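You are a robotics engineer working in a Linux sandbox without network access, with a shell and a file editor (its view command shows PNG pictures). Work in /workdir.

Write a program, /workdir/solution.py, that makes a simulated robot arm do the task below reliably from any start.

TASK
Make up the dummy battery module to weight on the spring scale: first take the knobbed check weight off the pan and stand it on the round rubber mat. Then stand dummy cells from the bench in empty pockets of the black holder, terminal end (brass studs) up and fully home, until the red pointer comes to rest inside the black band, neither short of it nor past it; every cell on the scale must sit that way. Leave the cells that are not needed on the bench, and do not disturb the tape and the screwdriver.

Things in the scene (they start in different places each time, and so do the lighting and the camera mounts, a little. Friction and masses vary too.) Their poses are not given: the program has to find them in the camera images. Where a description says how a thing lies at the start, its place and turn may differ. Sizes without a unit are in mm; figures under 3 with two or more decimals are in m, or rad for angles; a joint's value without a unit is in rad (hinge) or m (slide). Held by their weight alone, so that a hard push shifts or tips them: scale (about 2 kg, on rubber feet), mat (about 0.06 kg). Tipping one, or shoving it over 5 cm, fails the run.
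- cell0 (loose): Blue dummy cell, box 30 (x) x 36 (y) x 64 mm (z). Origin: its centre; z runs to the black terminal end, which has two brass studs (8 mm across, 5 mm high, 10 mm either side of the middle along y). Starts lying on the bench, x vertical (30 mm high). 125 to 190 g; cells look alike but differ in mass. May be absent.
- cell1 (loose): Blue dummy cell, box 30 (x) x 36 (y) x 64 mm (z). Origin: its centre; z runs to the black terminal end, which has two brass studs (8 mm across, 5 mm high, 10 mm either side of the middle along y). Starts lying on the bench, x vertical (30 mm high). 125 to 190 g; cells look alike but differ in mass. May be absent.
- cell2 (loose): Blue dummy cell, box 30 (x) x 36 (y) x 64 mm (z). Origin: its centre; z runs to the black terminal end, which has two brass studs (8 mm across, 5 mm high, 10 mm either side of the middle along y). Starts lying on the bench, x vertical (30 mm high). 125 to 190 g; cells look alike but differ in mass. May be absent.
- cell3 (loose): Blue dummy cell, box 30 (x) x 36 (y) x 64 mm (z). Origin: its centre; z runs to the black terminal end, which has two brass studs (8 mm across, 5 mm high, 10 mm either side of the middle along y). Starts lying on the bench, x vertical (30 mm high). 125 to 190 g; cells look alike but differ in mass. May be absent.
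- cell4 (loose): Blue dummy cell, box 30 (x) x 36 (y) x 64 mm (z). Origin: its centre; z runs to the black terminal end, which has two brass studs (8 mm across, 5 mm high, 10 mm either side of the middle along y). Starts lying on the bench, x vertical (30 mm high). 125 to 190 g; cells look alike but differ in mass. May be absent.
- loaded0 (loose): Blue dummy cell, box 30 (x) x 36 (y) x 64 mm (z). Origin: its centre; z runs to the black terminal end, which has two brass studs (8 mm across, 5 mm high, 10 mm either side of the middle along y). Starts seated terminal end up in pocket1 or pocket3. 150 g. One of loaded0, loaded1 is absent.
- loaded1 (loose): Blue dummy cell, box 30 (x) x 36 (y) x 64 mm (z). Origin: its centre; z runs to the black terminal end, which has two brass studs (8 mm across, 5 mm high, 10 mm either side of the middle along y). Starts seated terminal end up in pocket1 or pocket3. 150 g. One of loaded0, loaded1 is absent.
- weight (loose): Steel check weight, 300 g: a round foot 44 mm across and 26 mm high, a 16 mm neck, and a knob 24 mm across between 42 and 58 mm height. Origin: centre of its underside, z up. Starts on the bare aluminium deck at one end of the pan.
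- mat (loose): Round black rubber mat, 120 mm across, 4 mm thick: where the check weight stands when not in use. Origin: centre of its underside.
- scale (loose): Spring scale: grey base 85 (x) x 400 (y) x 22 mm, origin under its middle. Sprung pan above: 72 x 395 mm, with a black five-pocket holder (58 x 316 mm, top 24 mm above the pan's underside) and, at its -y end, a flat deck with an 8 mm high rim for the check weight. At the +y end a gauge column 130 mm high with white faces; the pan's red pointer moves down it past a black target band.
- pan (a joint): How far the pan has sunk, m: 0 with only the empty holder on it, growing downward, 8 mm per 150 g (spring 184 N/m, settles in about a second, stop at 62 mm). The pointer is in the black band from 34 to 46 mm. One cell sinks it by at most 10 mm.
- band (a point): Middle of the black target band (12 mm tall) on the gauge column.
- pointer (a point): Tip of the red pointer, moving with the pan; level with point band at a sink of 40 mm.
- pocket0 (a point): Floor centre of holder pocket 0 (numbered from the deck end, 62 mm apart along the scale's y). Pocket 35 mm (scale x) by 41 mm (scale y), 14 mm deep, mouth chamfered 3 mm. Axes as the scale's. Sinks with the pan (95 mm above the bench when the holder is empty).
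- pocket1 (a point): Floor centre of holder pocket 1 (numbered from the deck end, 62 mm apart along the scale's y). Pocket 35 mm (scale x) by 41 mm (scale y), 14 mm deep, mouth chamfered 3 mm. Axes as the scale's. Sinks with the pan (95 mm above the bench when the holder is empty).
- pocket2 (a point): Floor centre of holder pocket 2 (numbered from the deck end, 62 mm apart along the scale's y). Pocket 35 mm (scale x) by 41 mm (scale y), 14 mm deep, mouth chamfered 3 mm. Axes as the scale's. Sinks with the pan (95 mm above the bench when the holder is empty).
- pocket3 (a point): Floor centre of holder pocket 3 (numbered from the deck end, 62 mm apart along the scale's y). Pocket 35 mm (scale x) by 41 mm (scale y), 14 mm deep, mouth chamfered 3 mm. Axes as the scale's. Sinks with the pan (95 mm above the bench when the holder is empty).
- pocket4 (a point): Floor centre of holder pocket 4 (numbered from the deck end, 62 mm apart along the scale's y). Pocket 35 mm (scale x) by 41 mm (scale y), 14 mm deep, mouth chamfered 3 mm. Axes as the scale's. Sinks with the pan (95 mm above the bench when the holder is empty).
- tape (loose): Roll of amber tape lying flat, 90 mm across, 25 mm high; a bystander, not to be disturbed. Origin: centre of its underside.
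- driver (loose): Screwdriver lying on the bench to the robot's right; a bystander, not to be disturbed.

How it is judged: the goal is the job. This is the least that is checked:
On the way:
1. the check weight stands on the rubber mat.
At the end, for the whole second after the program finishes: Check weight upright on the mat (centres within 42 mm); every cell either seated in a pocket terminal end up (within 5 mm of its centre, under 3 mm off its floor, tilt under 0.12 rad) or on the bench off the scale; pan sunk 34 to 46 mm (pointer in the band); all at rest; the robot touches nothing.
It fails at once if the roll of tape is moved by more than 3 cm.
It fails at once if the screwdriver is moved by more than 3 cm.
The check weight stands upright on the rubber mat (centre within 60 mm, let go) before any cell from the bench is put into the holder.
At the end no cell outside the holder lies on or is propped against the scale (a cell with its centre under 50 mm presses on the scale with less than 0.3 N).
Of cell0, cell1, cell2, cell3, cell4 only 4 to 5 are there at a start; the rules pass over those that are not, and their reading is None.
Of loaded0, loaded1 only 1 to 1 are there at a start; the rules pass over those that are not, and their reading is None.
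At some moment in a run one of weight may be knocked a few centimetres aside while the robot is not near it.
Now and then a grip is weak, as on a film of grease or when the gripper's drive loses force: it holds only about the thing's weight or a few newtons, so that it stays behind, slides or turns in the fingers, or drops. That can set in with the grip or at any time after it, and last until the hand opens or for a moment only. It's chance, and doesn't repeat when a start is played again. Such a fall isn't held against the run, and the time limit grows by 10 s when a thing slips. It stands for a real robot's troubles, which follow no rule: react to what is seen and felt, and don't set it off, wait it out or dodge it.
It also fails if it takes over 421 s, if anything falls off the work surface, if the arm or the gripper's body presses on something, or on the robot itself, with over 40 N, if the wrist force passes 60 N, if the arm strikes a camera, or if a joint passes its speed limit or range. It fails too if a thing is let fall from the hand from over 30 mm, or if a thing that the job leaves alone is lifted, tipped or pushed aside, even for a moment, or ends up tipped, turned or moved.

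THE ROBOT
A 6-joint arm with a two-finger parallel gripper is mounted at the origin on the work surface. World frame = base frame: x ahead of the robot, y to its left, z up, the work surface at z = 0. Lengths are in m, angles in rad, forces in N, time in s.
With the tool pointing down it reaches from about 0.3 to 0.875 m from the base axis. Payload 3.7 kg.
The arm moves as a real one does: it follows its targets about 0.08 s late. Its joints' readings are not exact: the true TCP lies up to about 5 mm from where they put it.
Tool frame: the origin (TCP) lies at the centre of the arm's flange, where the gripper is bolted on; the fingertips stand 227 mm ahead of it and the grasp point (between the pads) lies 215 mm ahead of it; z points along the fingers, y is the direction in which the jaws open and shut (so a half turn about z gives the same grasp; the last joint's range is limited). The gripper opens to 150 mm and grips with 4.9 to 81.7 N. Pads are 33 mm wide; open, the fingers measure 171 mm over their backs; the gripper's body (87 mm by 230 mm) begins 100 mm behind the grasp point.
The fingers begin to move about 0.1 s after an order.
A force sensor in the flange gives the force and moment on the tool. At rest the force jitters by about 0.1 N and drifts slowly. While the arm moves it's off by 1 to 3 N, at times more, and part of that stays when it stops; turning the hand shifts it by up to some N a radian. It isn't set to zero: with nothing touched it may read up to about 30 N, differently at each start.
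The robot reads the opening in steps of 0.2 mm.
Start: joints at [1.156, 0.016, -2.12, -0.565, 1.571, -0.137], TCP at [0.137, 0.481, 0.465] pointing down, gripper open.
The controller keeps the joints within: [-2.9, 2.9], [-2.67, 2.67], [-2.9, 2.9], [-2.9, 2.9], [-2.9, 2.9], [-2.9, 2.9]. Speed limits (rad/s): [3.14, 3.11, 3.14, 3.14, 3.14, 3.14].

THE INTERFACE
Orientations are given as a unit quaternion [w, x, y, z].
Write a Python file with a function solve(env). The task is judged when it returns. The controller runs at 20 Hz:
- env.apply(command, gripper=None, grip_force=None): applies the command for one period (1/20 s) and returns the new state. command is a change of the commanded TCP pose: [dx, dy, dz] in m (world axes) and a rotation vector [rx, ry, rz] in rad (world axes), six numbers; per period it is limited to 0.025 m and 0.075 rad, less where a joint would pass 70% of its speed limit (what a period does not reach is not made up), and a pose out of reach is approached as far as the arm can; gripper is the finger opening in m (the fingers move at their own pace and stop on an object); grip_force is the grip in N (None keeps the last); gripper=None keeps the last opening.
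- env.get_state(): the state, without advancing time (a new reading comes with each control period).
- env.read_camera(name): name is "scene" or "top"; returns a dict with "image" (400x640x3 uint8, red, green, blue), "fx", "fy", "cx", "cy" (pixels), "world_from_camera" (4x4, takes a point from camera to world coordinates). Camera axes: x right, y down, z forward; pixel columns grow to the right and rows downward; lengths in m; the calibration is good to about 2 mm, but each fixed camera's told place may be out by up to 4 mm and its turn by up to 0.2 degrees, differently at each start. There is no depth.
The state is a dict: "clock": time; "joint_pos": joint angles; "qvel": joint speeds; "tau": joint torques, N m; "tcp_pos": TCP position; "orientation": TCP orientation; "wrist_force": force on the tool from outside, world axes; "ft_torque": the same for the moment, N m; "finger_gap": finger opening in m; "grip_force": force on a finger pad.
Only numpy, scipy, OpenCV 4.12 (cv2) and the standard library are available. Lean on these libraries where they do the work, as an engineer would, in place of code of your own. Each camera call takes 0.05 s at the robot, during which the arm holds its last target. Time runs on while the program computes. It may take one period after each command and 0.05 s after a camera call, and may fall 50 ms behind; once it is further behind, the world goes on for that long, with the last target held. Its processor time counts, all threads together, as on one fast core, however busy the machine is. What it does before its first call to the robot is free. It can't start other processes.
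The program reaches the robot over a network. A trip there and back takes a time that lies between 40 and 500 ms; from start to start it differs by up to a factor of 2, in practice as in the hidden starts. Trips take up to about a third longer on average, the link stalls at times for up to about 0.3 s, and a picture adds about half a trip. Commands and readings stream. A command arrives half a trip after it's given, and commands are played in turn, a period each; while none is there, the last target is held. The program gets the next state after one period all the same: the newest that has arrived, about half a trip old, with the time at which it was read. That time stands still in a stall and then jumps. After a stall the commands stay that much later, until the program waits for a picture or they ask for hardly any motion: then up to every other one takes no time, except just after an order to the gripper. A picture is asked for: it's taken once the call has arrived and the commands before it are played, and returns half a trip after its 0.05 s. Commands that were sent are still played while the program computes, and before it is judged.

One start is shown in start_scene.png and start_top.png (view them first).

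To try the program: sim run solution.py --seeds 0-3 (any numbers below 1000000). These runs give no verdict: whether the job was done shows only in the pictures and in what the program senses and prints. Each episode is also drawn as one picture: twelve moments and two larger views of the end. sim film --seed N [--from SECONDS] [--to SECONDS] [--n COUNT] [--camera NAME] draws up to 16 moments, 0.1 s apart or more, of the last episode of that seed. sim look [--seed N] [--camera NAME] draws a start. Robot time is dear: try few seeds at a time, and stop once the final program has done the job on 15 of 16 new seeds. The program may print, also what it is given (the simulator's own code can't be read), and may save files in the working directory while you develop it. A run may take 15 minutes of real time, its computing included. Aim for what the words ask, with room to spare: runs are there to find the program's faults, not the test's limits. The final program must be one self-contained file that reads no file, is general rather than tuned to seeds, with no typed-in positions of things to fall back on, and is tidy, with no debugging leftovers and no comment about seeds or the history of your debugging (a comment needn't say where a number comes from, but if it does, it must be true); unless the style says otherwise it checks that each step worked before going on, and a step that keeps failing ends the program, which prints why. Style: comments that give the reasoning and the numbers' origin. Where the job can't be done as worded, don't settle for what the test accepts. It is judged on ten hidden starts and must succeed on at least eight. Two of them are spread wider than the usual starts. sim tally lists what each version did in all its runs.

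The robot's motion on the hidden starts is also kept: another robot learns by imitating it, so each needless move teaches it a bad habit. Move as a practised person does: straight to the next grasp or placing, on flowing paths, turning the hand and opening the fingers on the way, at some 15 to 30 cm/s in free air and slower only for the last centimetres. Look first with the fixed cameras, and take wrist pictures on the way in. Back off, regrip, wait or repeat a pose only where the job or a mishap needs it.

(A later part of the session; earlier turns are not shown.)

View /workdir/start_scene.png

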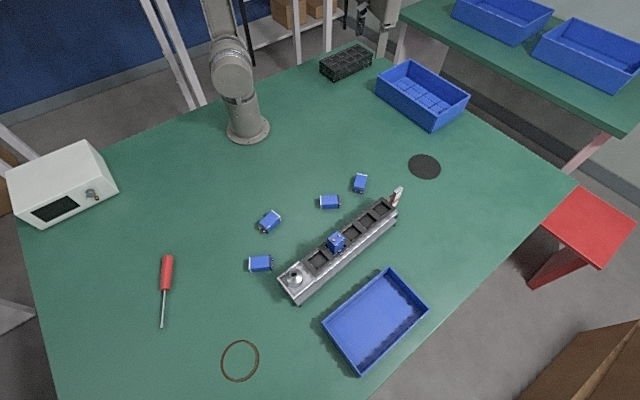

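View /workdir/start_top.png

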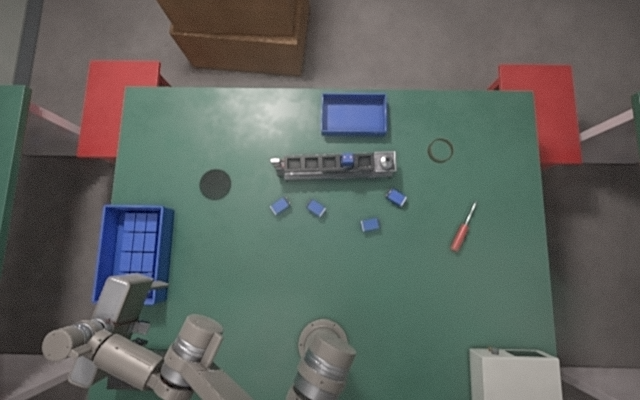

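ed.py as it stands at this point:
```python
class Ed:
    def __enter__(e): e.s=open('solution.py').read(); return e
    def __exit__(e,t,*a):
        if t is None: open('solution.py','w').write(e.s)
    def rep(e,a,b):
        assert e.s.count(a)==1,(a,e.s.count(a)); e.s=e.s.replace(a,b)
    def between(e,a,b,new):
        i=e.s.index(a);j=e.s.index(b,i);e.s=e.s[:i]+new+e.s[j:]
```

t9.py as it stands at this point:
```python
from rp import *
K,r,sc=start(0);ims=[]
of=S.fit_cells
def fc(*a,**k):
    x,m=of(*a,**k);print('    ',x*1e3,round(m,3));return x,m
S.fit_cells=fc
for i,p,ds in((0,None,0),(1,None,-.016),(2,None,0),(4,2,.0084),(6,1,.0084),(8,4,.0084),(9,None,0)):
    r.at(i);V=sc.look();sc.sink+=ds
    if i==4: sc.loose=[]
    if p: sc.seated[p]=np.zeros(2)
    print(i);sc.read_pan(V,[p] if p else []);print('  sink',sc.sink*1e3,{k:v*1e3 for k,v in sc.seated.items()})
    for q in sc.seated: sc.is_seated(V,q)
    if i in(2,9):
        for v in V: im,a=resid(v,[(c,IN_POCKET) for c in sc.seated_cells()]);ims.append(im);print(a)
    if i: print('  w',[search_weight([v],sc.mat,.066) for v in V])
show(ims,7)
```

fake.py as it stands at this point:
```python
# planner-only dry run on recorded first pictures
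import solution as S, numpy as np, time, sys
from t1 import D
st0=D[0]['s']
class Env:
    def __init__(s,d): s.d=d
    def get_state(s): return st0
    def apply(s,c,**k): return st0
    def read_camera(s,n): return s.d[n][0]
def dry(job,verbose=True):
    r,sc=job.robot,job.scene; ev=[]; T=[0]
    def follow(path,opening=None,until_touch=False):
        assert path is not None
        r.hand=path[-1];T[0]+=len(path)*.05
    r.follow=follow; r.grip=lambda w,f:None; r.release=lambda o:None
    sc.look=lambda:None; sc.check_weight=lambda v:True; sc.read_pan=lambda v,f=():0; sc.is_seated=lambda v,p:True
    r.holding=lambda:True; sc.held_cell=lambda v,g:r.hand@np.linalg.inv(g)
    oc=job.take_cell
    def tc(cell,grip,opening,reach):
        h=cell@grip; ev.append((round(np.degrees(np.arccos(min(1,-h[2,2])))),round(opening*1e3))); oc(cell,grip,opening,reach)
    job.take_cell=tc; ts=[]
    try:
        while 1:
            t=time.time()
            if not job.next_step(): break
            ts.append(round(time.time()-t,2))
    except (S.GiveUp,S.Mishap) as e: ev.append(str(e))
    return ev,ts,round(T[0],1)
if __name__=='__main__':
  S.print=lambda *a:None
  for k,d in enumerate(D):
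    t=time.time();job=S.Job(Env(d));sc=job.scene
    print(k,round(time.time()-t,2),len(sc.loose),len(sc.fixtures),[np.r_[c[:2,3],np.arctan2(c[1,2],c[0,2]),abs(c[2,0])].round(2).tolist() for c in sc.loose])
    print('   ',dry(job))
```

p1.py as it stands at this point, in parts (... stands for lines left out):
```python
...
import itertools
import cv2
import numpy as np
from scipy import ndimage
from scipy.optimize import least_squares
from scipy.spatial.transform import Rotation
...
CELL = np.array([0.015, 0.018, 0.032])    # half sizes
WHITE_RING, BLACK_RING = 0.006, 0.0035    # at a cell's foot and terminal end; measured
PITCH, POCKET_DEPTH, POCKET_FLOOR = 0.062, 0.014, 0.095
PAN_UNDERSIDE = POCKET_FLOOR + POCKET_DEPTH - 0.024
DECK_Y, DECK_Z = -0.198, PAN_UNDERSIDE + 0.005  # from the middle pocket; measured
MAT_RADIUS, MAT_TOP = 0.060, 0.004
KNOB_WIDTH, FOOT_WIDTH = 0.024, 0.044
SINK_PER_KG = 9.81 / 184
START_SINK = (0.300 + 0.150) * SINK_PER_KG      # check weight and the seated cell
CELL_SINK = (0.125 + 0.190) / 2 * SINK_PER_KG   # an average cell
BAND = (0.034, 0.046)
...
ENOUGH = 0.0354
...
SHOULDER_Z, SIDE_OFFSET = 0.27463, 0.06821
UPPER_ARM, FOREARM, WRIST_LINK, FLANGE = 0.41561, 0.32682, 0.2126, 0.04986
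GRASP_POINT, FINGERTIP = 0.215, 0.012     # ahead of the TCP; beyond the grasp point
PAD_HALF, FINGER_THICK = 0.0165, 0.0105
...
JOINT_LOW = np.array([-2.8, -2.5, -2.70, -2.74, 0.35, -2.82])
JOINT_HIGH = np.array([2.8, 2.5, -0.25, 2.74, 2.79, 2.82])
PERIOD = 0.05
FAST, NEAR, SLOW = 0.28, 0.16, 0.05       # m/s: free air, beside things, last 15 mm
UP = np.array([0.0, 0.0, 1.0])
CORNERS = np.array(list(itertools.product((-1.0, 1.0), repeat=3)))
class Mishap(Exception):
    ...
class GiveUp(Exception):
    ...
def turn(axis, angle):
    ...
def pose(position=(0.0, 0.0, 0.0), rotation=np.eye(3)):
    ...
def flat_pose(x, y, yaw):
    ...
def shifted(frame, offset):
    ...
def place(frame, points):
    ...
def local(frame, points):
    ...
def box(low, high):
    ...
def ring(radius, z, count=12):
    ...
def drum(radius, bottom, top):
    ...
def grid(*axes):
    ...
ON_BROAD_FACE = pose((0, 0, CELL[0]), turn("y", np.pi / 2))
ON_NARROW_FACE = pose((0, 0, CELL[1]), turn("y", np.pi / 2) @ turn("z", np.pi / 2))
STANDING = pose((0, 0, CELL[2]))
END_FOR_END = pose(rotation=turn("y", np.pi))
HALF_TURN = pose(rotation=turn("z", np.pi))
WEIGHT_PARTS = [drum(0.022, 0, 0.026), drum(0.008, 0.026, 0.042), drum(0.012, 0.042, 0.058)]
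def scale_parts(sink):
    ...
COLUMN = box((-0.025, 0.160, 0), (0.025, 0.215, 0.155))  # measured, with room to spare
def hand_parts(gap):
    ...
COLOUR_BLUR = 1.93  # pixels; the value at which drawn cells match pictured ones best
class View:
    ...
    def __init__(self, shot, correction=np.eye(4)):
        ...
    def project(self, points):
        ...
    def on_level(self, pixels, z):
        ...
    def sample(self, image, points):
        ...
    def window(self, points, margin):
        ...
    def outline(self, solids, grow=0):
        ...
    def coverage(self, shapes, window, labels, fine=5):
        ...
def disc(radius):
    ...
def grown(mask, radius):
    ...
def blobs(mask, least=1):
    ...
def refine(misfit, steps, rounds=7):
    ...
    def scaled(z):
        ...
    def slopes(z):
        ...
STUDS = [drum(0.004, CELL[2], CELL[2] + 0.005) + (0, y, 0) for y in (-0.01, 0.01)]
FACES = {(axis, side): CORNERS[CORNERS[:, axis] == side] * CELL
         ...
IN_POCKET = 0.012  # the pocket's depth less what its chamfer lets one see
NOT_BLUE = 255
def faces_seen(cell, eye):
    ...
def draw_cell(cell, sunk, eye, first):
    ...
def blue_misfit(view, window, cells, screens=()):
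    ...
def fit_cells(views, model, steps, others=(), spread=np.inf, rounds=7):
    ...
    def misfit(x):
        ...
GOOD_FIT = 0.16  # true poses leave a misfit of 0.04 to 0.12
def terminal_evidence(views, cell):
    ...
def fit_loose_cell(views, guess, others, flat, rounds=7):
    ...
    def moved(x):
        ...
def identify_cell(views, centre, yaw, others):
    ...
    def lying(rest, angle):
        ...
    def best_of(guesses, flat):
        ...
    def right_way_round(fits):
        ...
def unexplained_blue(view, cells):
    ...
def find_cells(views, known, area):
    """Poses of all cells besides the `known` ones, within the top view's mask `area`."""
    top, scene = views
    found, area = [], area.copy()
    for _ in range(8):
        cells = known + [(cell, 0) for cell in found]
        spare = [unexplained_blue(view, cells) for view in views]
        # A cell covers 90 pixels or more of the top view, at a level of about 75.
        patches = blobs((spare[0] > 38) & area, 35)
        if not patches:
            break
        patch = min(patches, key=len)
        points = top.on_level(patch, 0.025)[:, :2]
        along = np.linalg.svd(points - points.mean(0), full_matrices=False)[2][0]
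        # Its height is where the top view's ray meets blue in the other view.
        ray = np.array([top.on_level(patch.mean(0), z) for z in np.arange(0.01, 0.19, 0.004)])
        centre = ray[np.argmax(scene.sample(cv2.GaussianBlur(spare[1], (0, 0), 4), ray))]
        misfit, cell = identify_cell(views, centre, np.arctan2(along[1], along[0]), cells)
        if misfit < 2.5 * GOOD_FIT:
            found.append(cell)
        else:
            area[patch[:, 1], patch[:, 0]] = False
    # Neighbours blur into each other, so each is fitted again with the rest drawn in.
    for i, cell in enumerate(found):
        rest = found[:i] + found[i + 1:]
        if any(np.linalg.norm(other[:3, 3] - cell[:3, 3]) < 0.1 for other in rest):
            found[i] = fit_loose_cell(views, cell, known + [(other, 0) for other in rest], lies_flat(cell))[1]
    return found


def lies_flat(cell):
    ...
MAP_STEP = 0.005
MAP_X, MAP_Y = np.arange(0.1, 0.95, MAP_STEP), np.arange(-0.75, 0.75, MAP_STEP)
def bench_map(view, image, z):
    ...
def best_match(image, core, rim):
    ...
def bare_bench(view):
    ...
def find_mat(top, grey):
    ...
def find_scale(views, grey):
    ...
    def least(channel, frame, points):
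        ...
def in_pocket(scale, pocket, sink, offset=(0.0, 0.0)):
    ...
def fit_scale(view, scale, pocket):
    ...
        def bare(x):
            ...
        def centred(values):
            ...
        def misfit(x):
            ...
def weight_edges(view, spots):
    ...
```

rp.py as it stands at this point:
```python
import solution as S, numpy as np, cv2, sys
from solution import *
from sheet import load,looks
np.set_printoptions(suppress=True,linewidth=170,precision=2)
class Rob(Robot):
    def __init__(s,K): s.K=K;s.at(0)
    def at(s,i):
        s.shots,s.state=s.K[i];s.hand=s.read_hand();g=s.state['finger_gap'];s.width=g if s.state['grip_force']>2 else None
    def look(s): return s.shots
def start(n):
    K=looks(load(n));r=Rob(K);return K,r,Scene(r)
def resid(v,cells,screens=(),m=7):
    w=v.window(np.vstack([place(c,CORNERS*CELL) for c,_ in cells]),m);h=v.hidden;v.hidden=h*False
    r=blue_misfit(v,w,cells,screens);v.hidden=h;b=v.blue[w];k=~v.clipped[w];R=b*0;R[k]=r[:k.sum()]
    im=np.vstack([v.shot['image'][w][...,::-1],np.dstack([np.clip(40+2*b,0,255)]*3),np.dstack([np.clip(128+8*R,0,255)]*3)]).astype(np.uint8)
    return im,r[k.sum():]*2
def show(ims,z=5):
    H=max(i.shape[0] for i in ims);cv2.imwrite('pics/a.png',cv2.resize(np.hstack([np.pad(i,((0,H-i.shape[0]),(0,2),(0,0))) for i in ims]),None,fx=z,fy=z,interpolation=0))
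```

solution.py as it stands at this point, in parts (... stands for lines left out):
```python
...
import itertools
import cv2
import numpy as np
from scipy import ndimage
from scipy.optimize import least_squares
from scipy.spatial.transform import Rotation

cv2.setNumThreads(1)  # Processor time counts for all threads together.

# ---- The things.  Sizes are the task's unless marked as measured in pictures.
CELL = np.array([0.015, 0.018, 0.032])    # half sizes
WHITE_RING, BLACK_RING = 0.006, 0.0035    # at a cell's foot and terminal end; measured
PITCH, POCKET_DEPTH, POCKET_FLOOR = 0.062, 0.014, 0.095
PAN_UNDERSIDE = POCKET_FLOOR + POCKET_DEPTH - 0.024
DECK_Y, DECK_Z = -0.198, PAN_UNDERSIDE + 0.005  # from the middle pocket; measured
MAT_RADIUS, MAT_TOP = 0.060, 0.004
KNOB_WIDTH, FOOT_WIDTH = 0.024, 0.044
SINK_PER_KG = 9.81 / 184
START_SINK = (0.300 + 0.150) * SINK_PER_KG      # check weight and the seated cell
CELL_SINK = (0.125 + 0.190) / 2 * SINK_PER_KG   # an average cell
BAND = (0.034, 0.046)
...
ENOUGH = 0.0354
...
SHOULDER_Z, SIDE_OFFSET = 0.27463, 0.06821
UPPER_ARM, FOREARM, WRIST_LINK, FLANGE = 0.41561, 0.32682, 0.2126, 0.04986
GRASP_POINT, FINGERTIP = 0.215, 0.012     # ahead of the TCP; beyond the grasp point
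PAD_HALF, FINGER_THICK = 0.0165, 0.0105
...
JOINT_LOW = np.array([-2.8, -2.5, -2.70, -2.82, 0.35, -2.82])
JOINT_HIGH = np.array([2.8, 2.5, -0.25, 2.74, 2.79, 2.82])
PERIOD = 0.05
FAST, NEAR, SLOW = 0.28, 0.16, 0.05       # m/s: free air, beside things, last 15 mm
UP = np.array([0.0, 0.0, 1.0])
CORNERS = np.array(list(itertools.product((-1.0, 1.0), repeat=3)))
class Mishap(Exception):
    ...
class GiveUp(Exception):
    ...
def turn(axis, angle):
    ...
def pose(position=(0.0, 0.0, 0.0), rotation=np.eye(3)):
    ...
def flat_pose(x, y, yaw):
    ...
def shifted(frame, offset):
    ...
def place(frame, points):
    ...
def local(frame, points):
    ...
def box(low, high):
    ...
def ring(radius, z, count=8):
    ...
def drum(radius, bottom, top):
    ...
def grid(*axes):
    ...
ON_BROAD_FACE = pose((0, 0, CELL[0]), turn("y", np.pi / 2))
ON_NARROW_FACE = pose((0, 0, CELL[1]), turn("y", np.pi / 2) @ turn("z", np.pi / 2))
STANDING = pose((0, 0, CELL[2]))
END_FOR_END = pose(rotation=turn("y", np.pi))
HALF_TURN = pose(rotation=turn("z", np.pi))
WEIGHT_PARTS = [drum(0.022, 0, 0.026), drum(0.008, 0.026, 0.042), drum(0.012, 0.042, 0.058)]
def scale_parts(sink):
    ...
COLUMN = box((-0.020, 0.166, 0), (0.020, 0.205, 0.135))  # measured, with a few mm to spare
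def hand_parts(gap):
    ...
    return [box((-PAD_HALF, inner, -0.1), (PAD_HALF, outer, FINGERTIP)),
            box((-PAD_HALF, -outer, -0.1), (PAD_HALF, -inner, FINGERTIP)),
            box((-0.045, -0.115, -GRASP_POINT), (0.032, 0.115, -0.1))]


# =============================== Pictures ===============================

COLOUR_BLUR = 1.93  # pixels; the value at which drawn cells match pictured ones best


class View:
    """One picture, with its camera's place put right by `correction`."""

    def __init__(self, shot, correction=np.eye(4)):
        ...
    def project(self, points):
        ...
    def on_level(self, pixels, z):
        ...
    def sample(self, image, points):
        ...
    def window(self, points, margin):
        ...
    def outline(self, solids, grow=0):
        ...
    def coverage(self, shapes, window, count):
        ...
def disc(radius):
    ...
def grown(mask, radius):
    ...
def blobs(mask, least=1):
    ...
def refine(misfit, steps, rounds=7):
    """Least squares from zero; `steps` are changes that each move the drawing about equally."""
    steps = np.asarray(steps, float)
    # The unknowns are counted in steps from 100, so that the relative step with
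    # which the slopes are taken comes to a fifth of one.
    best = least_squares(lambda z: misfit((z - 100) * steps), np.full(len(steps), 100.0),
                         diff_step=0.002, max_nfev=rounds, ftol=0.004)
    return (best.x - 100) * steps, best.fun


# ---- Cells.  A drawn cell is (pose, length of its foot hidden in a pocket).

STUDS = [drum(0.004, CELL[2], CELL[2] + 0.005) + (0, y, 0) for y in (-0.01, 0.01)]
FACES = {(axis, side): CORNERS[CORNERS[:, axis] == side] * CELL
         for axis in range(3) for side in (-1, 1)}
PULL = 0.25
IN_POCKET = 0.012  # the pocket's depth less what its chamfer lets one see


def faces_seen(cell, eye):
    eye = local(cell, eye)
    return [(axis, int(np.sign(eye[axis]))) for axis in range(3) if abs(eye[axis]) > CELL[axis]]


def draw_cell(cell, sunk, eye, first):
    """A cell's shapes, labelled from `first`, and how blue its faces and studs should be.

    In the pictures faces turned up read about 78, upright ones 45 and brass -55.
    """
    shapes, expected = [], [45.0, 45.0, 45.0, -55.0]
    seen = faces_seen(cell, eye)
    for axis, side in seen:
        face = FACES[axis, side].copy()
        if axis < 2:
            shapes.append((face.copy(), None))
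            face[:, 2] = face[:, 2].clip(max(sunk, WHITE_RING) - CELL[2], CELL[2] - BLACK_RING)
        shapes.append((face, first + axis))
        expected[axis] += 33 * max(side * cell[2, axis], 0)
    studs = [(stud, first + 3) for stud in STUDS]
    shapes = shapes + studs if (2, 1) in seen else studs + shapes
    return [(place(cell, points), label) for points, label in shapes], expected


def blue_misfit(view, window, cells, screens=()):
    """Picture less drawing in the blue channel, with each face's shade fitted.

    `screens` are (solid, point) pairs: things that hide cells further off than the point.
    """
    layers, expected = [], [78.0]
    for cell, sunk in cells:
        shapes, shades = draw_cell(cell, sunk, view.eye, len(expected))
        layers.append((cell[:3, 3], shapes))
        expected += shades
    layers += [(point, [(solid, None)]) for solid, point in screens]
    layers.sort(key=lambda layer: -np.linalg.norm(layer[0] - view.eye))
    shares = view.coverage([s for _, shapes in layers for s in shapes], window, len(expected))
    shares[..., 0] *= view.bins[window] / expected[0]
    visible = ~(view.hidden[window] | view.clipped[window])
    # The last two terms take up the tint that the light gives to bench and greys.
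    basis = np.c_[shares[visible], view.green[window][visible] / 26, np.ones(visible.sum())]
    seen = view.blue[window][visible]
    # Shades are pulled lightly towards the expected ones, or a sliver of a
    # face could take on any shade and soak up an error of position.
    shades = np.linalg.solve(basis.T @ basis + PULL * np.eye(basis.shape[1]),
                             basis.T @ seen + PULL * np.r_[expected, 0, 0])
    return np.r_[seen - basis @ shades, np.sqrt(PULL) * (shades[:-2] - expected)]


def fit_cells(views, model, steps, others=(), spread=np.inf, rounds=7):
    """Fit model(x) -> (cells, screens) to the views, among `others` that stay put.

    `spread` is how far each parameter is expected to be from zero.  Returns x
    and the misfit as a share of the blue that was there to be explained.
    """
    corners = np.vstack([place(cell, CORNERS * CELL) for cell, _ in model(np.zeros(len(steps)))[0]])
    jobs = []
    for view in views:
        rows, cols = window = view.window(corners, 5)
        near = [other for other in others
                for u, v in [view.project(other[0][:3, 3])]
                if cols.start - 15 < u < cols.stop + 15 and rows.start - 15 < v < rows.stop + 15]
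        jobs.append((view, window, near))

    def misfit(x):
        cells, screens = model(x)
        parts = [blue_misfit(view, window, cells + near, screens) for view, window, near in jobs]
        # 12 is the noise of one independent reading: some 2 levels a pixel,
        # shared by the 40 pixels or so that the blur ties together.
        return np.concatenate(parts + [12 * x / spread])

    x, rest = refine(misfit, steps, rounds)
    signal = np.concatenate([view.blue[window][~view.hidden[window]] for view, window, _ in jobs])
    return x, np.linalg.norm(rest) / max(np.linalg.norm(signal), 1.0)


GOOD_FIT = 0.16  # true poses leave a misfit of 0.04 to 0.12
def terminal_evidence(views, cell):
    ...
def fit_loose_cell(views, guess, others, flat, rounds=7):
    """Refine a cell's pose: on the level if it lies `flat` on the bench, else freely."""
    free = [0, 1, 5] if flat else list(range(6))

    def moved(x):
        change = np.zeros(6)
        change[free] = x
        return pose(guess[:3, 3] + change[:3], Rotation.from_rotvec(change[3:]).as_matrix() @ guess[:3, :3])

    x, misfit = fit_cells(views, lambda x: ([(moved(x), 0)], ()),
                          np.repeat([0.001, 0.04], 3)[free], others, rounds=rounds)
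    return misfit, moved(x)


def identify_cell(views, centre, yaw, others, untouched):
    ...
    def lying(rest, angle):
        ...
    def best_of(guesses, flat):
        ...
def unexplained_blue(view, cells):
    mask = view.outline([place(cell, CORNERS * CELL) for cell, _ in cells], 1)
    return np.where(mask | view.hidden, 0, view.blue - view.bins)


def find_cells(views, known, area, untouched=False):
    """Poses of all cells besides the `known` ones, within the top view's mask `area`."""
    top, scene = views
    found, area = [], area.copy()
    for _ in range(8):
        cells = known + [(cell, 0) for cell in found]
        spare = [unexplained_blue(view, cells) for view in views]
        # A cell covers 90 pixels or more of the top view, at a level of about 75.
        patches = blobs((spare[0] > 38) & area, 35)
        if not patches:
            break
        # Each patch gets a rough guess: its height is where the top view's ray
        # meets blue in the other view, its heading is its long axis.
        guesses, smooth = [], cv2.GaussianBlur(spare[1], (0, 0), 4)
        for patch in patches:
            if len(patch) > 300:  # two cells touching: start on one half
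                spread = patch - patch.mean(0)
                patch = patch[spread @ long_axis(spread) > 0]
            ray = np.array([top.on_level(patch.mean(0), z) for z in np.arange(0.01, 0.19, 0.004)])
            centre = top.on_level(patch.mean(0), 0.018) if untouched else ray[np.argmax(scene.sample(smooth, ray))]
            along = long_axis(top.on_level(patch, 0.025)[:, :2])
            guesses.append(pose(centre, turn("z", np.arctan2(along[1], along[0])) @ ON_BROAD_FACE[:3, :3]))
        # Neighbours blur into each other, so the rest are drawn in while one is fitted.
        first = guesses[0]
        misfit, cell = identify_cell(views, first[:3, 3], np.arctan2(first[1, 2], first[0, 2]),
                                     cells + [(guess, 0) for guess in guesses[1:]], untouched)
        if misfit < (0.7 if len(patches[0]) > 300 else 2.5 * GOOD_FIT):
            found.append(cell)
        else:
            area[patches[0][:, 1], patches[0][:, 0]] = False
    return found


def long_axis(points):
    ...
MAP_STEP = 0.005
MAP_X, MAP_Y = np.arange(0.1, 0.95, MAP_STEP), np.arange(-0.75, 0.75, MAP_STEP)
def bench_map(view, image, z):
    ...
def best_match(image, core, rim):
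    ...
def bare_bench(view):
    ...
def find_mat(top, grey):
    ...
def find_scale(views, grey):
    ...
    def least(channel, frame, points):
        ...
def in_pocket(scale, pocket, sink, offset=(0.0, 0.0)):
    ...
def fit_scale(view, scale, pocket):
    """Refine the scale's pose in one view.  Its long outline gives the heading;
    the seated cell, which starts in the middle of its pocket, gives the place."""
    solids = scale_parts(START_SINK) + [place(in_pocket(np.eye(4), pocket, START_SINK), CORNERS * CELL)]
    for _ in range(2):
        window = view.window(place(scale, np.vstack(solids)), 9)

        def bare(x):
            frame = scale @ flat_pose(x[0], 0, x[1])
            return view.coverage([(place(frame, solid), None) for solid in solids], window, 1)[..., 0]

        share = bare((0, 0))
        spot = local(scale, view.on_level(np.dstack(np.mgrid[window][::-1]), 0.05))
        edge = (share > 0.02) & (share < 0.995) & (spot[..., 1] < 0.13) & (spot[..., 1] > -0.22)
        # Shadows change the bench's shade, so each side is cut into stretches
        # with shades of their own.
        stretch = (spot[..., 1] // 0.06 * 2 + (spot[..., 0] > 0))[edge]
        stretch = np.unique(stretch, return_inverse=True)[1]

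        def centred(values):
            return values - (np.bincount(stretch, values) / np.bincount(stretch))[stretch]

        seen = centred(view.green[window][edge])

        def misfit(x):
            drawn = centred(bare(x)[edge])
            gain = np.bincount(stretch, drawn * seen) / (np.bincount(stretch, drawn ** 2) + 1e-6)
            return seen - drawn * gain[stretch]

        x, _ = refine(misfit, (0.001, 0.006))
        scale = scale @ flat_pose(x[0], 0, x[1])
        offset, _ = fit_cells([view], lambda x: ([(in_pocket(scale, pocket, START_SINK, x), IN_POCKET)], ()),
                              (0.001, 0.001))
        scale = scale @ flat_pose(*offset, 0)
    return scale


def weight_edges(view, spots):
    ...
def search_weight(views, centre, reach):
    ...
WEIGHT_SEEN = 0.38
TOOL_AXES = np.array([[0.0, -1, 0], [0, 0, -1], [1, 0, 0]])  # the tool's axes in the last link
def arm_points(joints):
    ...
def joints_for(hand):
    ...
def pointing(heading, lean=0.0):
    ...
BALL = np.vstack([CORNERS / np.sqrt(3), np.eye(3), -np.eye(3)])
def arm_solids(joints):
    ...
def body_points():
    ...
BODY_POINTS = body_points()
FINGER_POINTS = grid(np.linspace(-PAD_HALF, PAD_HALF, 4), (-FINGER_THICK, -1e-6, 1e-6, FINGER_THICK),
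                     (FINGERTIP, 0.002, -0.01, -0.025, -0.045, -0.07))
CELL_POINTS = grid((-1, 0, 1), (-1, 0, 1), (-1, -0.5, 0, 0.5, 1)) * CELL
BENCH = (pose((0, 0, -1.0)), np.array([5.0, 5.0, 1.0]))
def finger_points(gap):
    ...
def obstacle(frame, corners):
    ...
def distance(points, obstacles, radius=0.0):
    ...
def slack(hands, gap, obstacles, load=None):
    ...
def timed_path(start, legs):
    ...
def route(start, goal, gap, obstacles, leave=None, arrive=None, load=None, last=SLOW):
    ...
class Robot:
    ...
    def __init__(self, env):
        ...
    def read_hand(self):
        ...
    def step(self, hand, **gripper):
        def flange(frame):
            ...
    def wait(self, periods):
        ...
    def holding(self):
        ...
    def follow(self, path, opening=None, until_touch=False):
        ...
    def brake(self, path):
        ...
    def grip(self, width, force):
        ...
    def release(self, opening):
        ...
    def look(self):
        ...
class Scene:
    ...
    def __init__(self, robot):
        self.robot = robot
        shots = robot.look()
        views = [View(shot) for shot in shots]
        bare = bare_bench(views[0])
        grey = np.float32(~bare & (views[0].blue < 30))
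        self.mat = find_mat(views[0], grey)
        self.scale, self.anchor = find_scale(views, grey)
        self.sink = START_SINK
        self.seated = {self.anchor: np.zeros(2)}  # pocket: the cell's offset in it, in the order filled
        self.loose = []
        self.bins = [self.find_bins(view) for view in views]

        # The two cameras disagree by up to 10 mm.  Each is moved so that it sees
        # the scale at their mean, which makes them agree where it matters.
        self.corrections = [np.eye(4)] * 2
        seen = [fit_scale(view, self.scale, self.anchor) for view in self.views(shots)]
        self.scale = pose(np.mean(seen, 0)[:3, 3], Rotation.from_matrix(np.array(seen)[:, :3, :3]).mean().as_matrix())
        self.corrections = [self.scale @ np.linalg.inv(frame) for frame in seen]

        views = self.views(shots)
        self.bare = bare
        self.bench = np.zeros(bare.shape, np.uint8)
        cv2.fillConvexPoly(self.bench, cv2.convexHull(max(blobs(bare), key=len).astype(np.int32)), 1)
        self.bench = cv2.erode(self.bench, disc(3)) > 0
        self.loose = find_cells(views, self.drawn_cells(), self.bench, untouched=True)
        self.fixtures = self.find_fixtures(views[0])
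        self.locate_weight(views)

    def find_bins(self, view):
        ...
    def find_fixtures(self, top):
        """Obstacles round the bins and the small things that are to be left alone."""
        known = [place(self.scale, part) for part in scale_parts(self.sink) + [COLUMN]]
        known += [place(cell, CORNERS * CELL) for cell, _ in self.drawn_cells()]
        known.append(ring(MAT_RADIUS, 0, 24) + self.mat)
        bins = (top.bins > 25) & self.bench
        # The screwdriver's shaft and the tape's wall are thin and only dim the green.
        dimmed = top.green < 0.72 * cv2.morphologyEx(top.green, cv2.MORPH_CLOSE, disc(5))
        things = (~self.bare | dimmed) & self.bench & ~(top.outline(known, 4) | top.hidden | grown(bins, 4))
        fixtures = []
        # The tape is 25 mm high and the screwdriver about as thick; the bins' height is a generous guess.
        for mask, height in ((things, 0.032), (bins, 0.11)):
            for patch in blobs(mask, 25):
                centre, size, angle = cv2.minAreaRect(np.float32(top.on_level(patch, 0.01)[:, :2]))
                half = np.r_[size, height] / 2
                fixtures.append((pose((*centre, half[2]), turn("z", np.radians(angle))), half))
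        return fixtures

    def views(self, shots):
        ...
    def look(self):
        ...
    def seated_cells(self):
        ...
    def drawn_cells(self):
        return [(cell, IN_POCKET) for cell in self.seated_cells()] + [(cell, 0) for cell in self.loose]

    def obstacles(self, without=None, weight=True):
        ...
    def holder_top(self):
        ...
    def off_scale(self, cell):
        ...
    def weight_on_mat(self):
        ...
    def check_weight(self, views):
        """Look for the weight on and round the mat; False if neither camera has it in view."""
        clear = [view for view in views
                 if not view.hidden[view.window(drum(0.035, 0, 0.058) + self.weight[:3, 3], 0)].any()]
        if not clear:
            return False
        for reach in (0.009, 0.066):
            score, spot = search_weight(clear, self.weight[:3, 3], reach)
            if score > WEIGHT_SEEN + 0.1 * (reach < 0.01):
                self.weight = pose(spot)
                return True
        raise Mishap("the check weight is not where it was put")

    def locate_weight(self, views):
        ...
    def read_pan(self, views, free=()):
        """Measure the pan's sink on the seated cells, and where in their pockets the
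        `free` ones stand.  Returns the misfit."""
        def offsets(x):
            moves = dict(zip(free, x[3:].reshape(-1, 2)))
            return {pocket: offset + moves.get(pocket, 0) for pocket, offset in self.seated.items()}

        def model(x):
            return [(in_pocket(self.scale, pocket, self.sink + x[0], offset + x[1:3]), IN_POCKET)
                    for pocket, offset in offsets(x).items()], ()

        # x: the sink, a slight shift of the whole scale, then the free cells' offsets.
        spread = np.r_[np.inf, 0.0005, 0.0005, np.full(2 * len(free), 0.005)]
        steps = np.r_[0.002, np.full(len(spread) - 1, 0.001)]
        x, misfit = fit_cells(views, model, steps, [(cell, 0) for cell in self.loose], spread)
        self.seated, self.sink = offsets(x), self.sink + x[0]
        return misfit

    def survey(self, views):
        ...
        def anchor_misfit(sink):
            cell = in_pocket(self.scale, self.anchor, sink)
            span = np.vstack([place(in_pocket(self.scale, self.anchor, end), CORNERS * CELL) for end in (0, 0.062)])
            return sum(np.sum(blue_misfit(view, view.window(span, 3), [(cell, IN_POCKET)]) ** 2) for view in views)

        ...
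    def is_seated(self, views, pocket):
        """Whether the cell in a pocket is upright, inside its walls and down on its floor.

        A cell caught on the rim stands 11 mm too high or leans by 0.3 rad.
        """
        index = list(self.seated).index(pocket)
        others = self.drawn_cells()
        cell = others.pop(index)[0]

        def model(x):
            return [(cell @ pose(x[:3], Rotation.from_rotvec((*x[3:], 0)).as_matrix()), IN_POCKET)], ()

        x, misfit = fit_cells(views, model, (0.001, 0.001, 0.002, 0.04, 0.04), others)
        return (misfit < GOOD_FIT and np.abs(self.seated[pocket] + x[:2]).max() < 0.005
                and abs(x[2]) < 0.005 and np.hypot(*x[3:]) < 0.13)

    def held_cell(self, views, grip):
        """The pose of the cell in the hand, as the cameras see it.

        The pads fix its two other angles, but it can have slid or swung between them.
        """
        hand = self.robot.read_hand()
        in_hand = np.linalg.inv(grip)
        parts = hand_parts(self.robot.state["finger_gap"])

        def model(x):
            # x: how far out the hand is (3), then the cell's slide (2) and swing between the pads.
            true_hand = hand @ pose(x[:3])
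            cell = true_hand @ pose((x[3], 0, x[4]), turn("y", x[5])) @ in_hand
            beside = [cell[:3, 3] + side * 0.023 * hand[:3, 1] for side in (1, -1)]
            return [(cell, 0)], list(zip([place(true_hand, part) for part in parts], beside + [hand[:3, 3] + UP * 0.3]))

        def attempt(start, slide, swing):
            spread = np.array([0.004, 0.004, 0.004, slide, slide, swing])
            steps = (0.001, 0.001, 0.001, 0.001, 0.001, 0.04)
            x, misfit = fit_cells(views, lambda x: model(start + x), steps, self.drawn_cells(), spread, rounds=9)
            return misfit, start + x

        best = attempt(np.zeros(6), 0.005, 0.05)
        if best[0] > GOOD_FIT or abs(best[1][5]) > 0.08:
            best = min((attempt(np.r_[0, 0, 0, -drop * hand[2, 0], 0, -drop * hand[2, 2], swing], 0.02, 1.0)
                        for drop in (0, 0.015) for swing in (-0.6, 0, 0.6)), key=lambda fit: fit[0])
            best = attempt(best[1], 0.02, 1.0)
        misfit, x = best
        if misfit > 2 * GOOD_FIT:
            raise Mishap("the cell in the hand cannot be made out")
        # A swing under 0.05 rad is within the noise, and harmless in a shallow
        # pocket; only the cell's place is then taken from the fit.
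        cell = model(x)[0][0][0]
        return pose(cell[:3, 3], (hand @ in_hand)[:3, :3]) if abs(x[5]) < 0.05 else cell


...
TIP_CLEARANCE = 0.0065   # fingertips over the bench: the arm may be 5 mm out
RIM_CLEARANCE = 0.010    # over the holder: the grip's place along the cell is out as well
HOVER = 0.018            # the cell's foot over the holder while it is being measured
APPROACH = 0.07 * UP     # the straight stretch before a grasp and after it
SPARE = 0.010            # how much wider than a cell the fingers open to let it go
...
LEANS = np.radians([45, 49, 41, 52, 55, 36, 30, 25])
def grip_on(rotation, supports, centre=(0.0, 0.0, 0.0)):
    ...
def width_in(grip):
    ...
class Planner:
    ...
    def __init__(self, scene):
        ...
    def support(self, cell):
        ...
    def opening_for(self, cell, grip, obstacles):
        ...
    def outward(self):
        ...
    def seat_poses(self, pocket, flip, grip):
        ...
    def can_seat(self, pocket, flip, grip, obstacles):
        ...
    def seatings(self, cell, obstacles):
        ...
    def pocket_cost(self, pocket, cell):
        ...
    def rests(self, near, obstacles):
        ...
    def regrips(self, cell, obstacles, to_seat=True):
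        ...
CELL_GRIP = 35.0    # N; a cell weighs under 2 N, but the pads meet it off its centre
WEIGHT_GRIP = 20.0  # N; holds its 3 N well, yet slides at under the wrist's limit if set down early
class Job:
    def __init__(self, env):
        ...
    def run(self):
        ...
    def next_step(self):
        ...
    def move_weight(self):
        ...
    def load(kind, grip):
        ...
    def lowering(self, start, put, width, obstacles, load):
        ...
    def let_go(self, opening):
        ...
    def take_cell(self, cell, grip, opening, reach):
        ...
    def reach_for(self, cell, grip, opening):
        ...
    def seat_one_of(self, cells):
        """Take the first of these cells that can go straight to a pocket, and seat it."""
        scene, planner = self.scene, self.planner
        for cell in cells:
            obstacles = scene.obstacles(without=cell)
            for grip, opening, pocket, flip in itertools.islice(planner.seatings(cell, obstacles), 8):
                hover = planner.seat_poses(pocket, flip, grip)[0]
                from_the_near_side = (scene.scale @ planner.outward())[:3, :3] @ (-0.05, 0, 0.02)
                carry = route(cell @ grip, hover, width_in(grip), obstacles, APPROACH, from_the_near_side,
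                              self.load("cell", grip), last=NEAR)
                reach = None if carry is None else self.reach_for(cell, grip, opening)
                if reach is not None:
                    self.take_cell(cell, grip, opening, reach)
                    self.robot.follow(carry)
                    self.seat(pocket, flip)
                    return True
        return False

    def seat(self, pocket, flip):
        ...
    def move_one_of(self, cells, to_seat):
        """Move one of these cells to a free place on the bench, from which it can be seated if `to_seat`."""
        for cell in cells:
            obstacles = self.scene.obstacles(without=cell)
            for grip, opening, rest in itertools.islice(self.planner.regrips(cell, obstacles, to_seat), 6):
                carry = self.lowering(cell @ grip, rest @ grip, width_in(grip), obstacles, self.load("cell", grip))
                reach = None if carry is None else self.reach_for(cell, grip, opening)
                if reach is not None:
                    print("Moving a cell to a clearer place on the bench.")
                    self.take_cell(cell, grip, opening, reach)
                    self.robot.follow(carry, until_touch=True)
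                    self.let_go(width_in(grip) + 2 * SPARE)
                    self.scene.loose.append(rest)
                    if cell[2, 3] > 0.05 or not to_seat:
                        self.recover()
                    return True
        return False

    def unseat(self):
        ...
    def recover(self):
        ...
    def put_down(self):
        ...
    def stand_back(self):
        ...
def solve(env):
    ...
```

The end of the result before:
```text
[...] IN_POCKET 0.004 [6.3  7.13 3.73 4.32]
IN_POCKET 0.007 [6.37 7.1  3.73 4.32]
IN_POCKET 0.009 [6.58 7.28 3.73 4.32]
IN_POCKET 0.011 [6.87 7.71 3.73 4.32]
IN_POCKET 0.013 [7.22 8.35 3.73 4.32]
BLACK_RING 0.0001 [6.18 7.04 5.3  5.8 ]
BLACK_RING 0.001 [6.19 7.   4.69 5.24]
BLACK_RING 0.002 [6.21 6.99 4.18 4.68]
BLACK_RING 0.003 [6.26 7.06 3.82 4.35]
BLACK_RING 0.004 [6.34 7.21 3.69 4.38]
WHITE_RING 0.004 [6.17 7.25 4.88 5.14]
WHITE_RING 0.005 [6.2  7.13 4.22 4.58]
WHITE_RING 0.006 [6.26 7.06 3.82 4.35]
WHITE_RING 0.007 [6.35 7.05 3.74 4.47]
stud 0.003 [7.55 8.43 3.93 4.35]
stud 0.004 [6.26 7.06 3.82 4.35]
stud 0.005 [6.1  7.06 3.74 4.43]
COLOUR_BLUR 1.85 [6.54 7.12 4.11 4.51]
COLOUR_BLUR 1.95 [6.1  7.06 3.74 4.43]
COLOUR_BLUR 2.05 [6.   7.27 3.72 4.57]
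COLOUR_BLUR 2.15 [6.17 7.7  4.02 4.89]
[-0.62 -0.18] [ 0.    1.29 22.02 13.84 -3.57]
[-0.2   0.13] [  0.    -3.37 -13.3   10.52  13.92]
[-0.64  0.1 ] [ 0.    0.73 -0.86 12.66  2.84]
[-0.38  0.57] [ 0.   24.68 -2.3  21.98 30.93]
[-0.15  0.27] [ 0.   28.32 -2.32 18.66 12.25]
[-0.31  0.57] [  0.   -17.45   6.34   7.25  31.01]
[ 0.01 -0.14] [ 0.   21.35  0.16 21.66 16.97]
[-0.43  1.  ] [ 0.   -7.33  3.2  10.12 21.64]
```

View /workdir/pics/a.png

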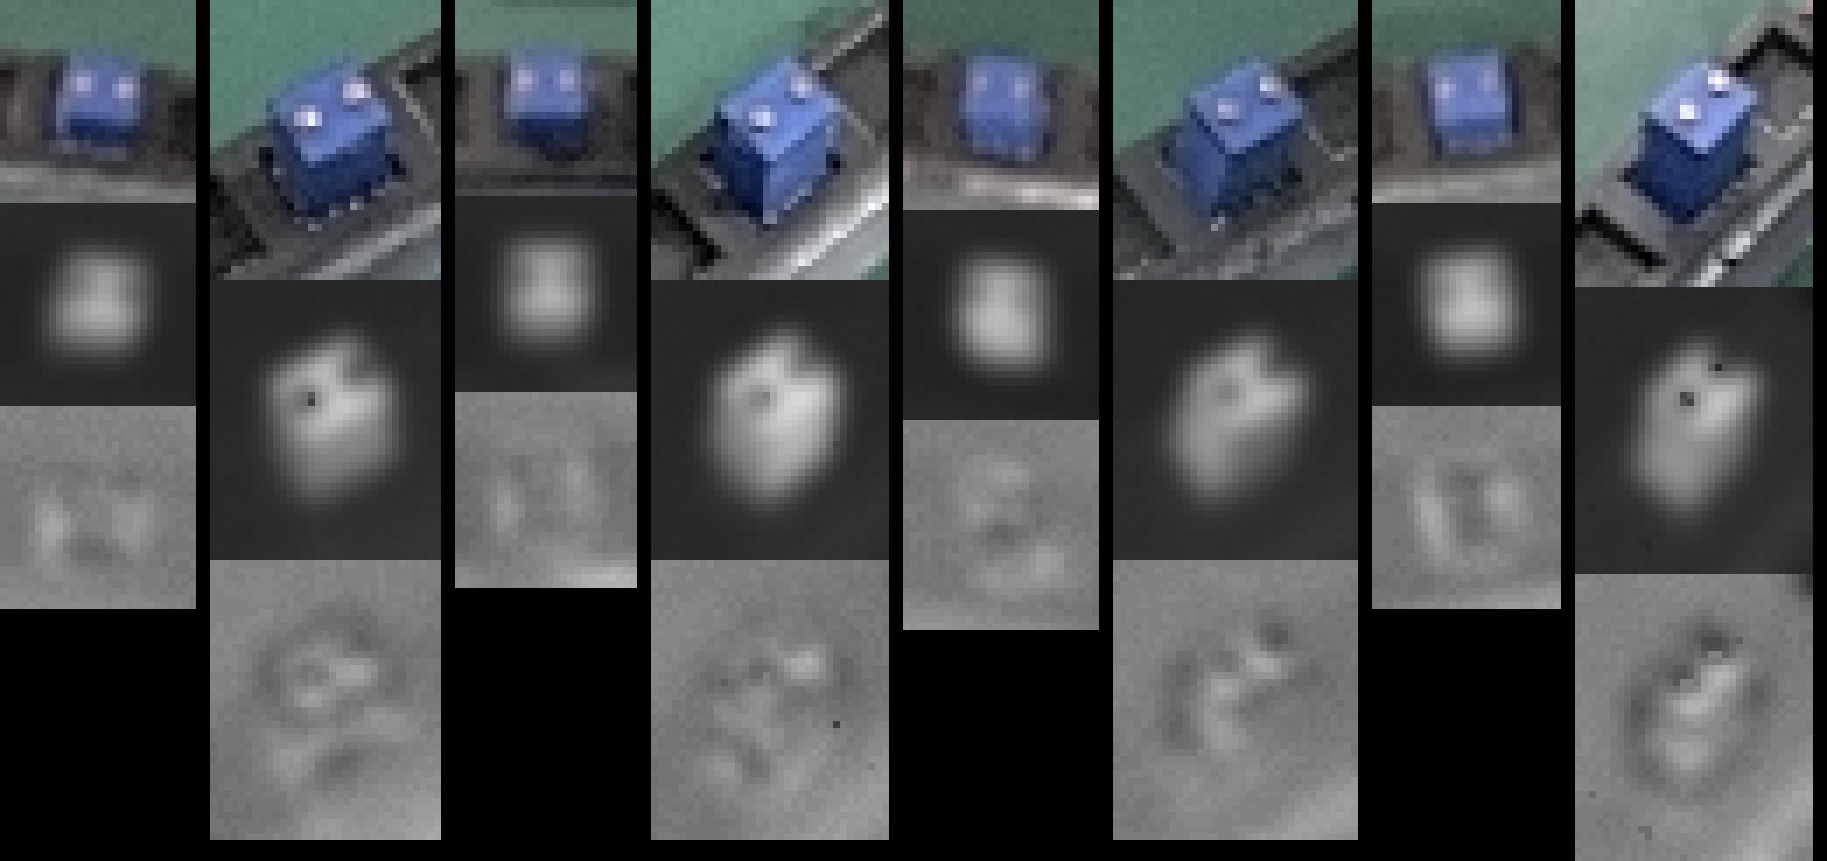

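```bash
cd /workdir; python3 - <<'E'
from ed import Ed
import re
with Ed() as e:
    e.rep("IN_POCKET = 0.012  # the pocket's depth less what its chamfer lets one see\n","")
    e.rep("PULL = 0.25\n","PULL = 0.25  # the weight of a face's expected shade, in pixels' worth of evidence\n")
    e.rep("# ---- Cells.  A drawn cell is (pose, length of its foot hidden in a pocket).","# ---- Cells.  A pocket hides little but the white ring, so seated ones are drawn whole too.")
    e.rep("def draw_cell(cell, sunk, eye","def draw_cell(cell, eye")
    e.rep("max(sunk, WHITE_RING)","WHITE_RING")
    e.rep("for cell, sunk in cells:\n        shapes, shades = draw_cell(cell, sunk,","for cell in cells:\n        shapes, shades = draw_cell(cell,")
    e.rep("other[0][:3, 3]","other[:3, 3]")
    e.rep("([(moved(x), 0)], ())","([moved(x)], ())")
    e.rep("known + [(cell, 0) for cell in found]","known + found")
    e.rep("cells + [(guess, 0) for guess in guesses[1:]]","cells + guesses[1:]")
    e.rep("[(in_pocket(scale, pocket, START_SINK, x), IN_POCKET)]","[in_pocket(scale, pocket, START_SINK, x)]")
    e.rep("[(cell, IN_POCKET) for cell in self.seated_cells()] + [(cell, 0) for cell in self.loose]","self.seated_cells() + self.loose")
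    e.rep("(in_pocket(self.scale, pocket, self.sink + x[0], offset + x[1:3]), IN_POCKET)","in_pocket(self.scale, pocket, self.sink + x[0], offset + x[1:3])")
    e.rep("[(cell, 0) for cell in self.loose], spread","self.loose, spread")
    e.rep("[(cell, IN_POCKET)]) ** 2","[cell]) ** 2")
    e.rep("others.pop(index)[0]","others.pop(index)")
    e.rep("[(cell @ pose(x[:3], Rotation.from_rotvec((*x[3:], 0)).as_matrix()), IN_POCKET)]","[cell @ pose(x[:3], Rotation.from_rotvec((*x[3:], 0)).as_matrix())]")
    e.rep("return [(cell, 0)], list","return [cell], list")
    e.rep("model(x)[0][0][0]","model(x)[0][0]")
    e.s=e.s.replace("for cell, _ in ","for cell in ").replace("drawn_cells","cells")
    e.rep("COLOUR_BLUR = 1.93","COLOUR_BLUR = 1.95")
    e.rep("WHITE_RING, BLACK_RING = 0.006, 0.0035 ","WHITE_RING, BLACK_RING = 0.0063, 0.0035")
    e.rep("drum(0.004, CELL[2]","drum(0.0042, CELL[2]")
    e.rep("0.0, -55.0]","0.0, -55.0]") if False else None
    e.rep("""        clear = [view for view in views
                 if not view.hidden[view.window(drum(0.035, 0, 0.058) + self.weight[:3, 3], 0)].any()]""","""        foot = place(self.weight, WEIGHT_PARTS[0])
        clear = [view for view in views if view.sample(np.float32(view.hidden), foot).mean() < 0.15]""")
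s=open('rp.py').read().replace("for c,_ in cells","for c in cells");open('rp.py','w').write(s)
E
grep -n "IN_POCKET\|, 0) for" solution.py
cat > t9.py <<'E'
from rp import *
def track(v0,v1,sc,s0,guess,skip):
    """brightness alignment of the holder's top and deck rim, scene camera"""
    out=[]
    for P in (grid(np.arange(-.031,.0315,.0012),np.arange(-.158,.16,.0012),[.109]),grid(np.arange(-.04,.0405,.001),np.arange(-.24,-.16,.001),[.098])):
        if P[0,2]<.1: P=P[(abs(P[:,0])>.029)|(P[:,1]<-.229)]
        hp=lambda v:(lambda g:cv2.GaussianBlur(g,(0,0),.8)-cv2.GaussianBlur(g,(0,0),3))(np.log(v.bright+30))
        at=lambda s:place(sc.scale,P-[0,0,s])
        ok=(v0.sample(np.float32(grown(v0.blue>20,2)|v0.hidden),at(s0))==0)&(v1.sample(np.float32(grown(v1.blue>20,2)|v1.hidden),at(guess))==0)
        P=P[ok]
        def samp(v,im,X):
            u=v.project(X);return ndimage.map_coordinates(im,[u[:,1],u[:,0]],order=3,prefilter=False)
        a=samp(v0,ndimage.spline_filter(hp(v0)),at(s0));B=ndimage.spline_filter(hp(v1))
        ss=guess+np.arange(-.004,.004,.0001);c=[np.corrcoef(a,samp(v1,B,at(s)))[0,1] for s in ss];out.append(ss[np.argmax(c)]*1e3)
    return np.array(out)
if __name__=='__main__':
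  K,r,sc=start(0);V0=sc.look()
  of=S.fit_cells
  def fc(*a,**k):
    x,m=of(*a,**k);print('    ',x*1e3,round(m,3));return x,m
  S.fit_cells=fc
  for i,p,ds in((0,None,0),(1,None,-.016),(2,None,0),(4,2,.0084),(6,1,.0084),(8,4,.0084),(9,None,0)):
    r.at(i);V=sc.look();sc.sink+=ds
    if i==4: sc.loose=[]
    if p: sc.seated[p]=np.zeros(2)
    print(i);sc.read_pan(V,[p] if p else []);print('  sink',round(sc.sink*1e3,2),track(V0[1],V[1],sc,START_SINK,sc.sink,0),{k:v*1e3 for k,v in sc.seated.items()})
    if p: sc.is_seated(V,p)
E
python3 t9.py; OMP_NUM_THREADS=1 python3 fake.py | grep "^  "
```

```text
269:STUDS = [drum(0.0042, CELL[2], CELL[2] + 0.005) + (0, y, 0) for y in (-0.01, 0.01)]
1015:            return {pocket: offset + moves.get(pocket, 0) for pocket, offset in self.seated.items()}
0
     [0. 0. 0.] 0.066
  sink 23.99 [23.99 23.99] {3: array([0., 0.])}
1
     [-0.05 -0.19  0.  ] 0.066
  sink 7.94 [8.24 7.24] {3: array([0., 0.])}
2
     [ 0.34 -0.13  0.06] 0.065
  sink 8.29 [8.19 6.99] {3: array([0., 0.])}
4
     [-0.77 -0.1   0.05 -0.12  0.96] 0.073
  sink 15.92 [15.92 15.02] {3: array([0., 0.]), 2: array([-0.12,  0.96])}
     [-0.35 -0.1  -0.2  -8.52  7.22] 0.098
6
     [ 2.19 -0.22  0.21 -0.5   0.07] 0.082
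  sink 26.5 [25.2 24.5] {3: array([0., 0.]), 2: array([-0.12,  0.96]), 1: array([-0.5 ,  0.07])}
     [-0.22  0.82 -0.81 28.84  2.26] 0.102
8
     [-1.91  0.03  0.05 -0.31 -0.09] 0.089
  sink 32.99 [29.09 31.99] {3: array([0., 0.]), 2: array([-0.12,  0.96]), 1: array([-0.5 ,  0.07]), 4: array([-0.31, -0.09])}
     [ 0.44  0.2   0.21  9.6  -6.32] 0.14
9
     [ 0.34 -0.09  0.09] 0.088
  sink 33.33 [29.73 31.63] {3: array([0., 0.]), 2: array([-0.12,  0.96]), 1: array([-0.5 ,  0.07]), 4: array([-0.31, -0.09])}
    ([(45, 60), (45, 60), (45, 60), (45, 60)], [0.01, 0.03, 0.03, 0.03, 0.04], 41.8)
    ([(45, 60), (45, 60), (45, 60), (45, 60)], [0.02, 0.03, 0.03, 0.02, 0.02], 41.1)
    ([(45, 60), (45, 54), (45, 60), (15, 60), (45, 60)], [0.03, 0.05, 0.05, 0.05, 0.13, 0.04], 45.3)
    ([(45, 60), (45, 60), (38, 60), (0, 60), (45, 60)], [0.01, 0.05, 0.05, 0.03, 0.09, 0.02], 44.4)
    ([(45, 60), (45, 60), (49, 60), (30, 60), (49, 60)], [0.02, 0.04, 0.05, 0.07, 0.29, 0.04], 45.2)
    ([(45, 60), (45, 60), (38, 60), (45, 60), (45, 60)], [0.01, 0.05, 0.05, 0.04, 0.11, 0.02], 44.7)
    ([(45, 60), (15, 60), (45, 60), (0, 60), (45, 60), (0, 60), (49, 60)], [0.03, 0.04, 0.14, 0.06, 0.14, 0.05, 0.08, 0.02], 53.6)
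    ([(45, 60), (38, 54), (45, 60), (15, 60), (45, 60)], [0.02, 0.07, 0.05, 0.05, 0.09, 0.02], 45.0)
    ([(45, 60), (45, 60), (0, 60), (45, 60), (0, 60), (45, 60)], [0.02, 0.05, 0.05, 0.16, 0.05, 0.09, 0.02], 48.8)
    ([(45, 60), (45, 60), (45, 60), (45, 60)], [0.01, 0.02, 0.02, 0.02, 0.02], 41.7)
    ([(45, 60), (45, 60), (45, 60), (41, 60)], [0.02, 0.02, 0.03, 0.03, 0.02], 40.8)
    ([(45, 60), (35, 60), (45, 60), (45, 60)], [0.02, 0.03, 0.03, 0.02, 0.02], 42.5)
```

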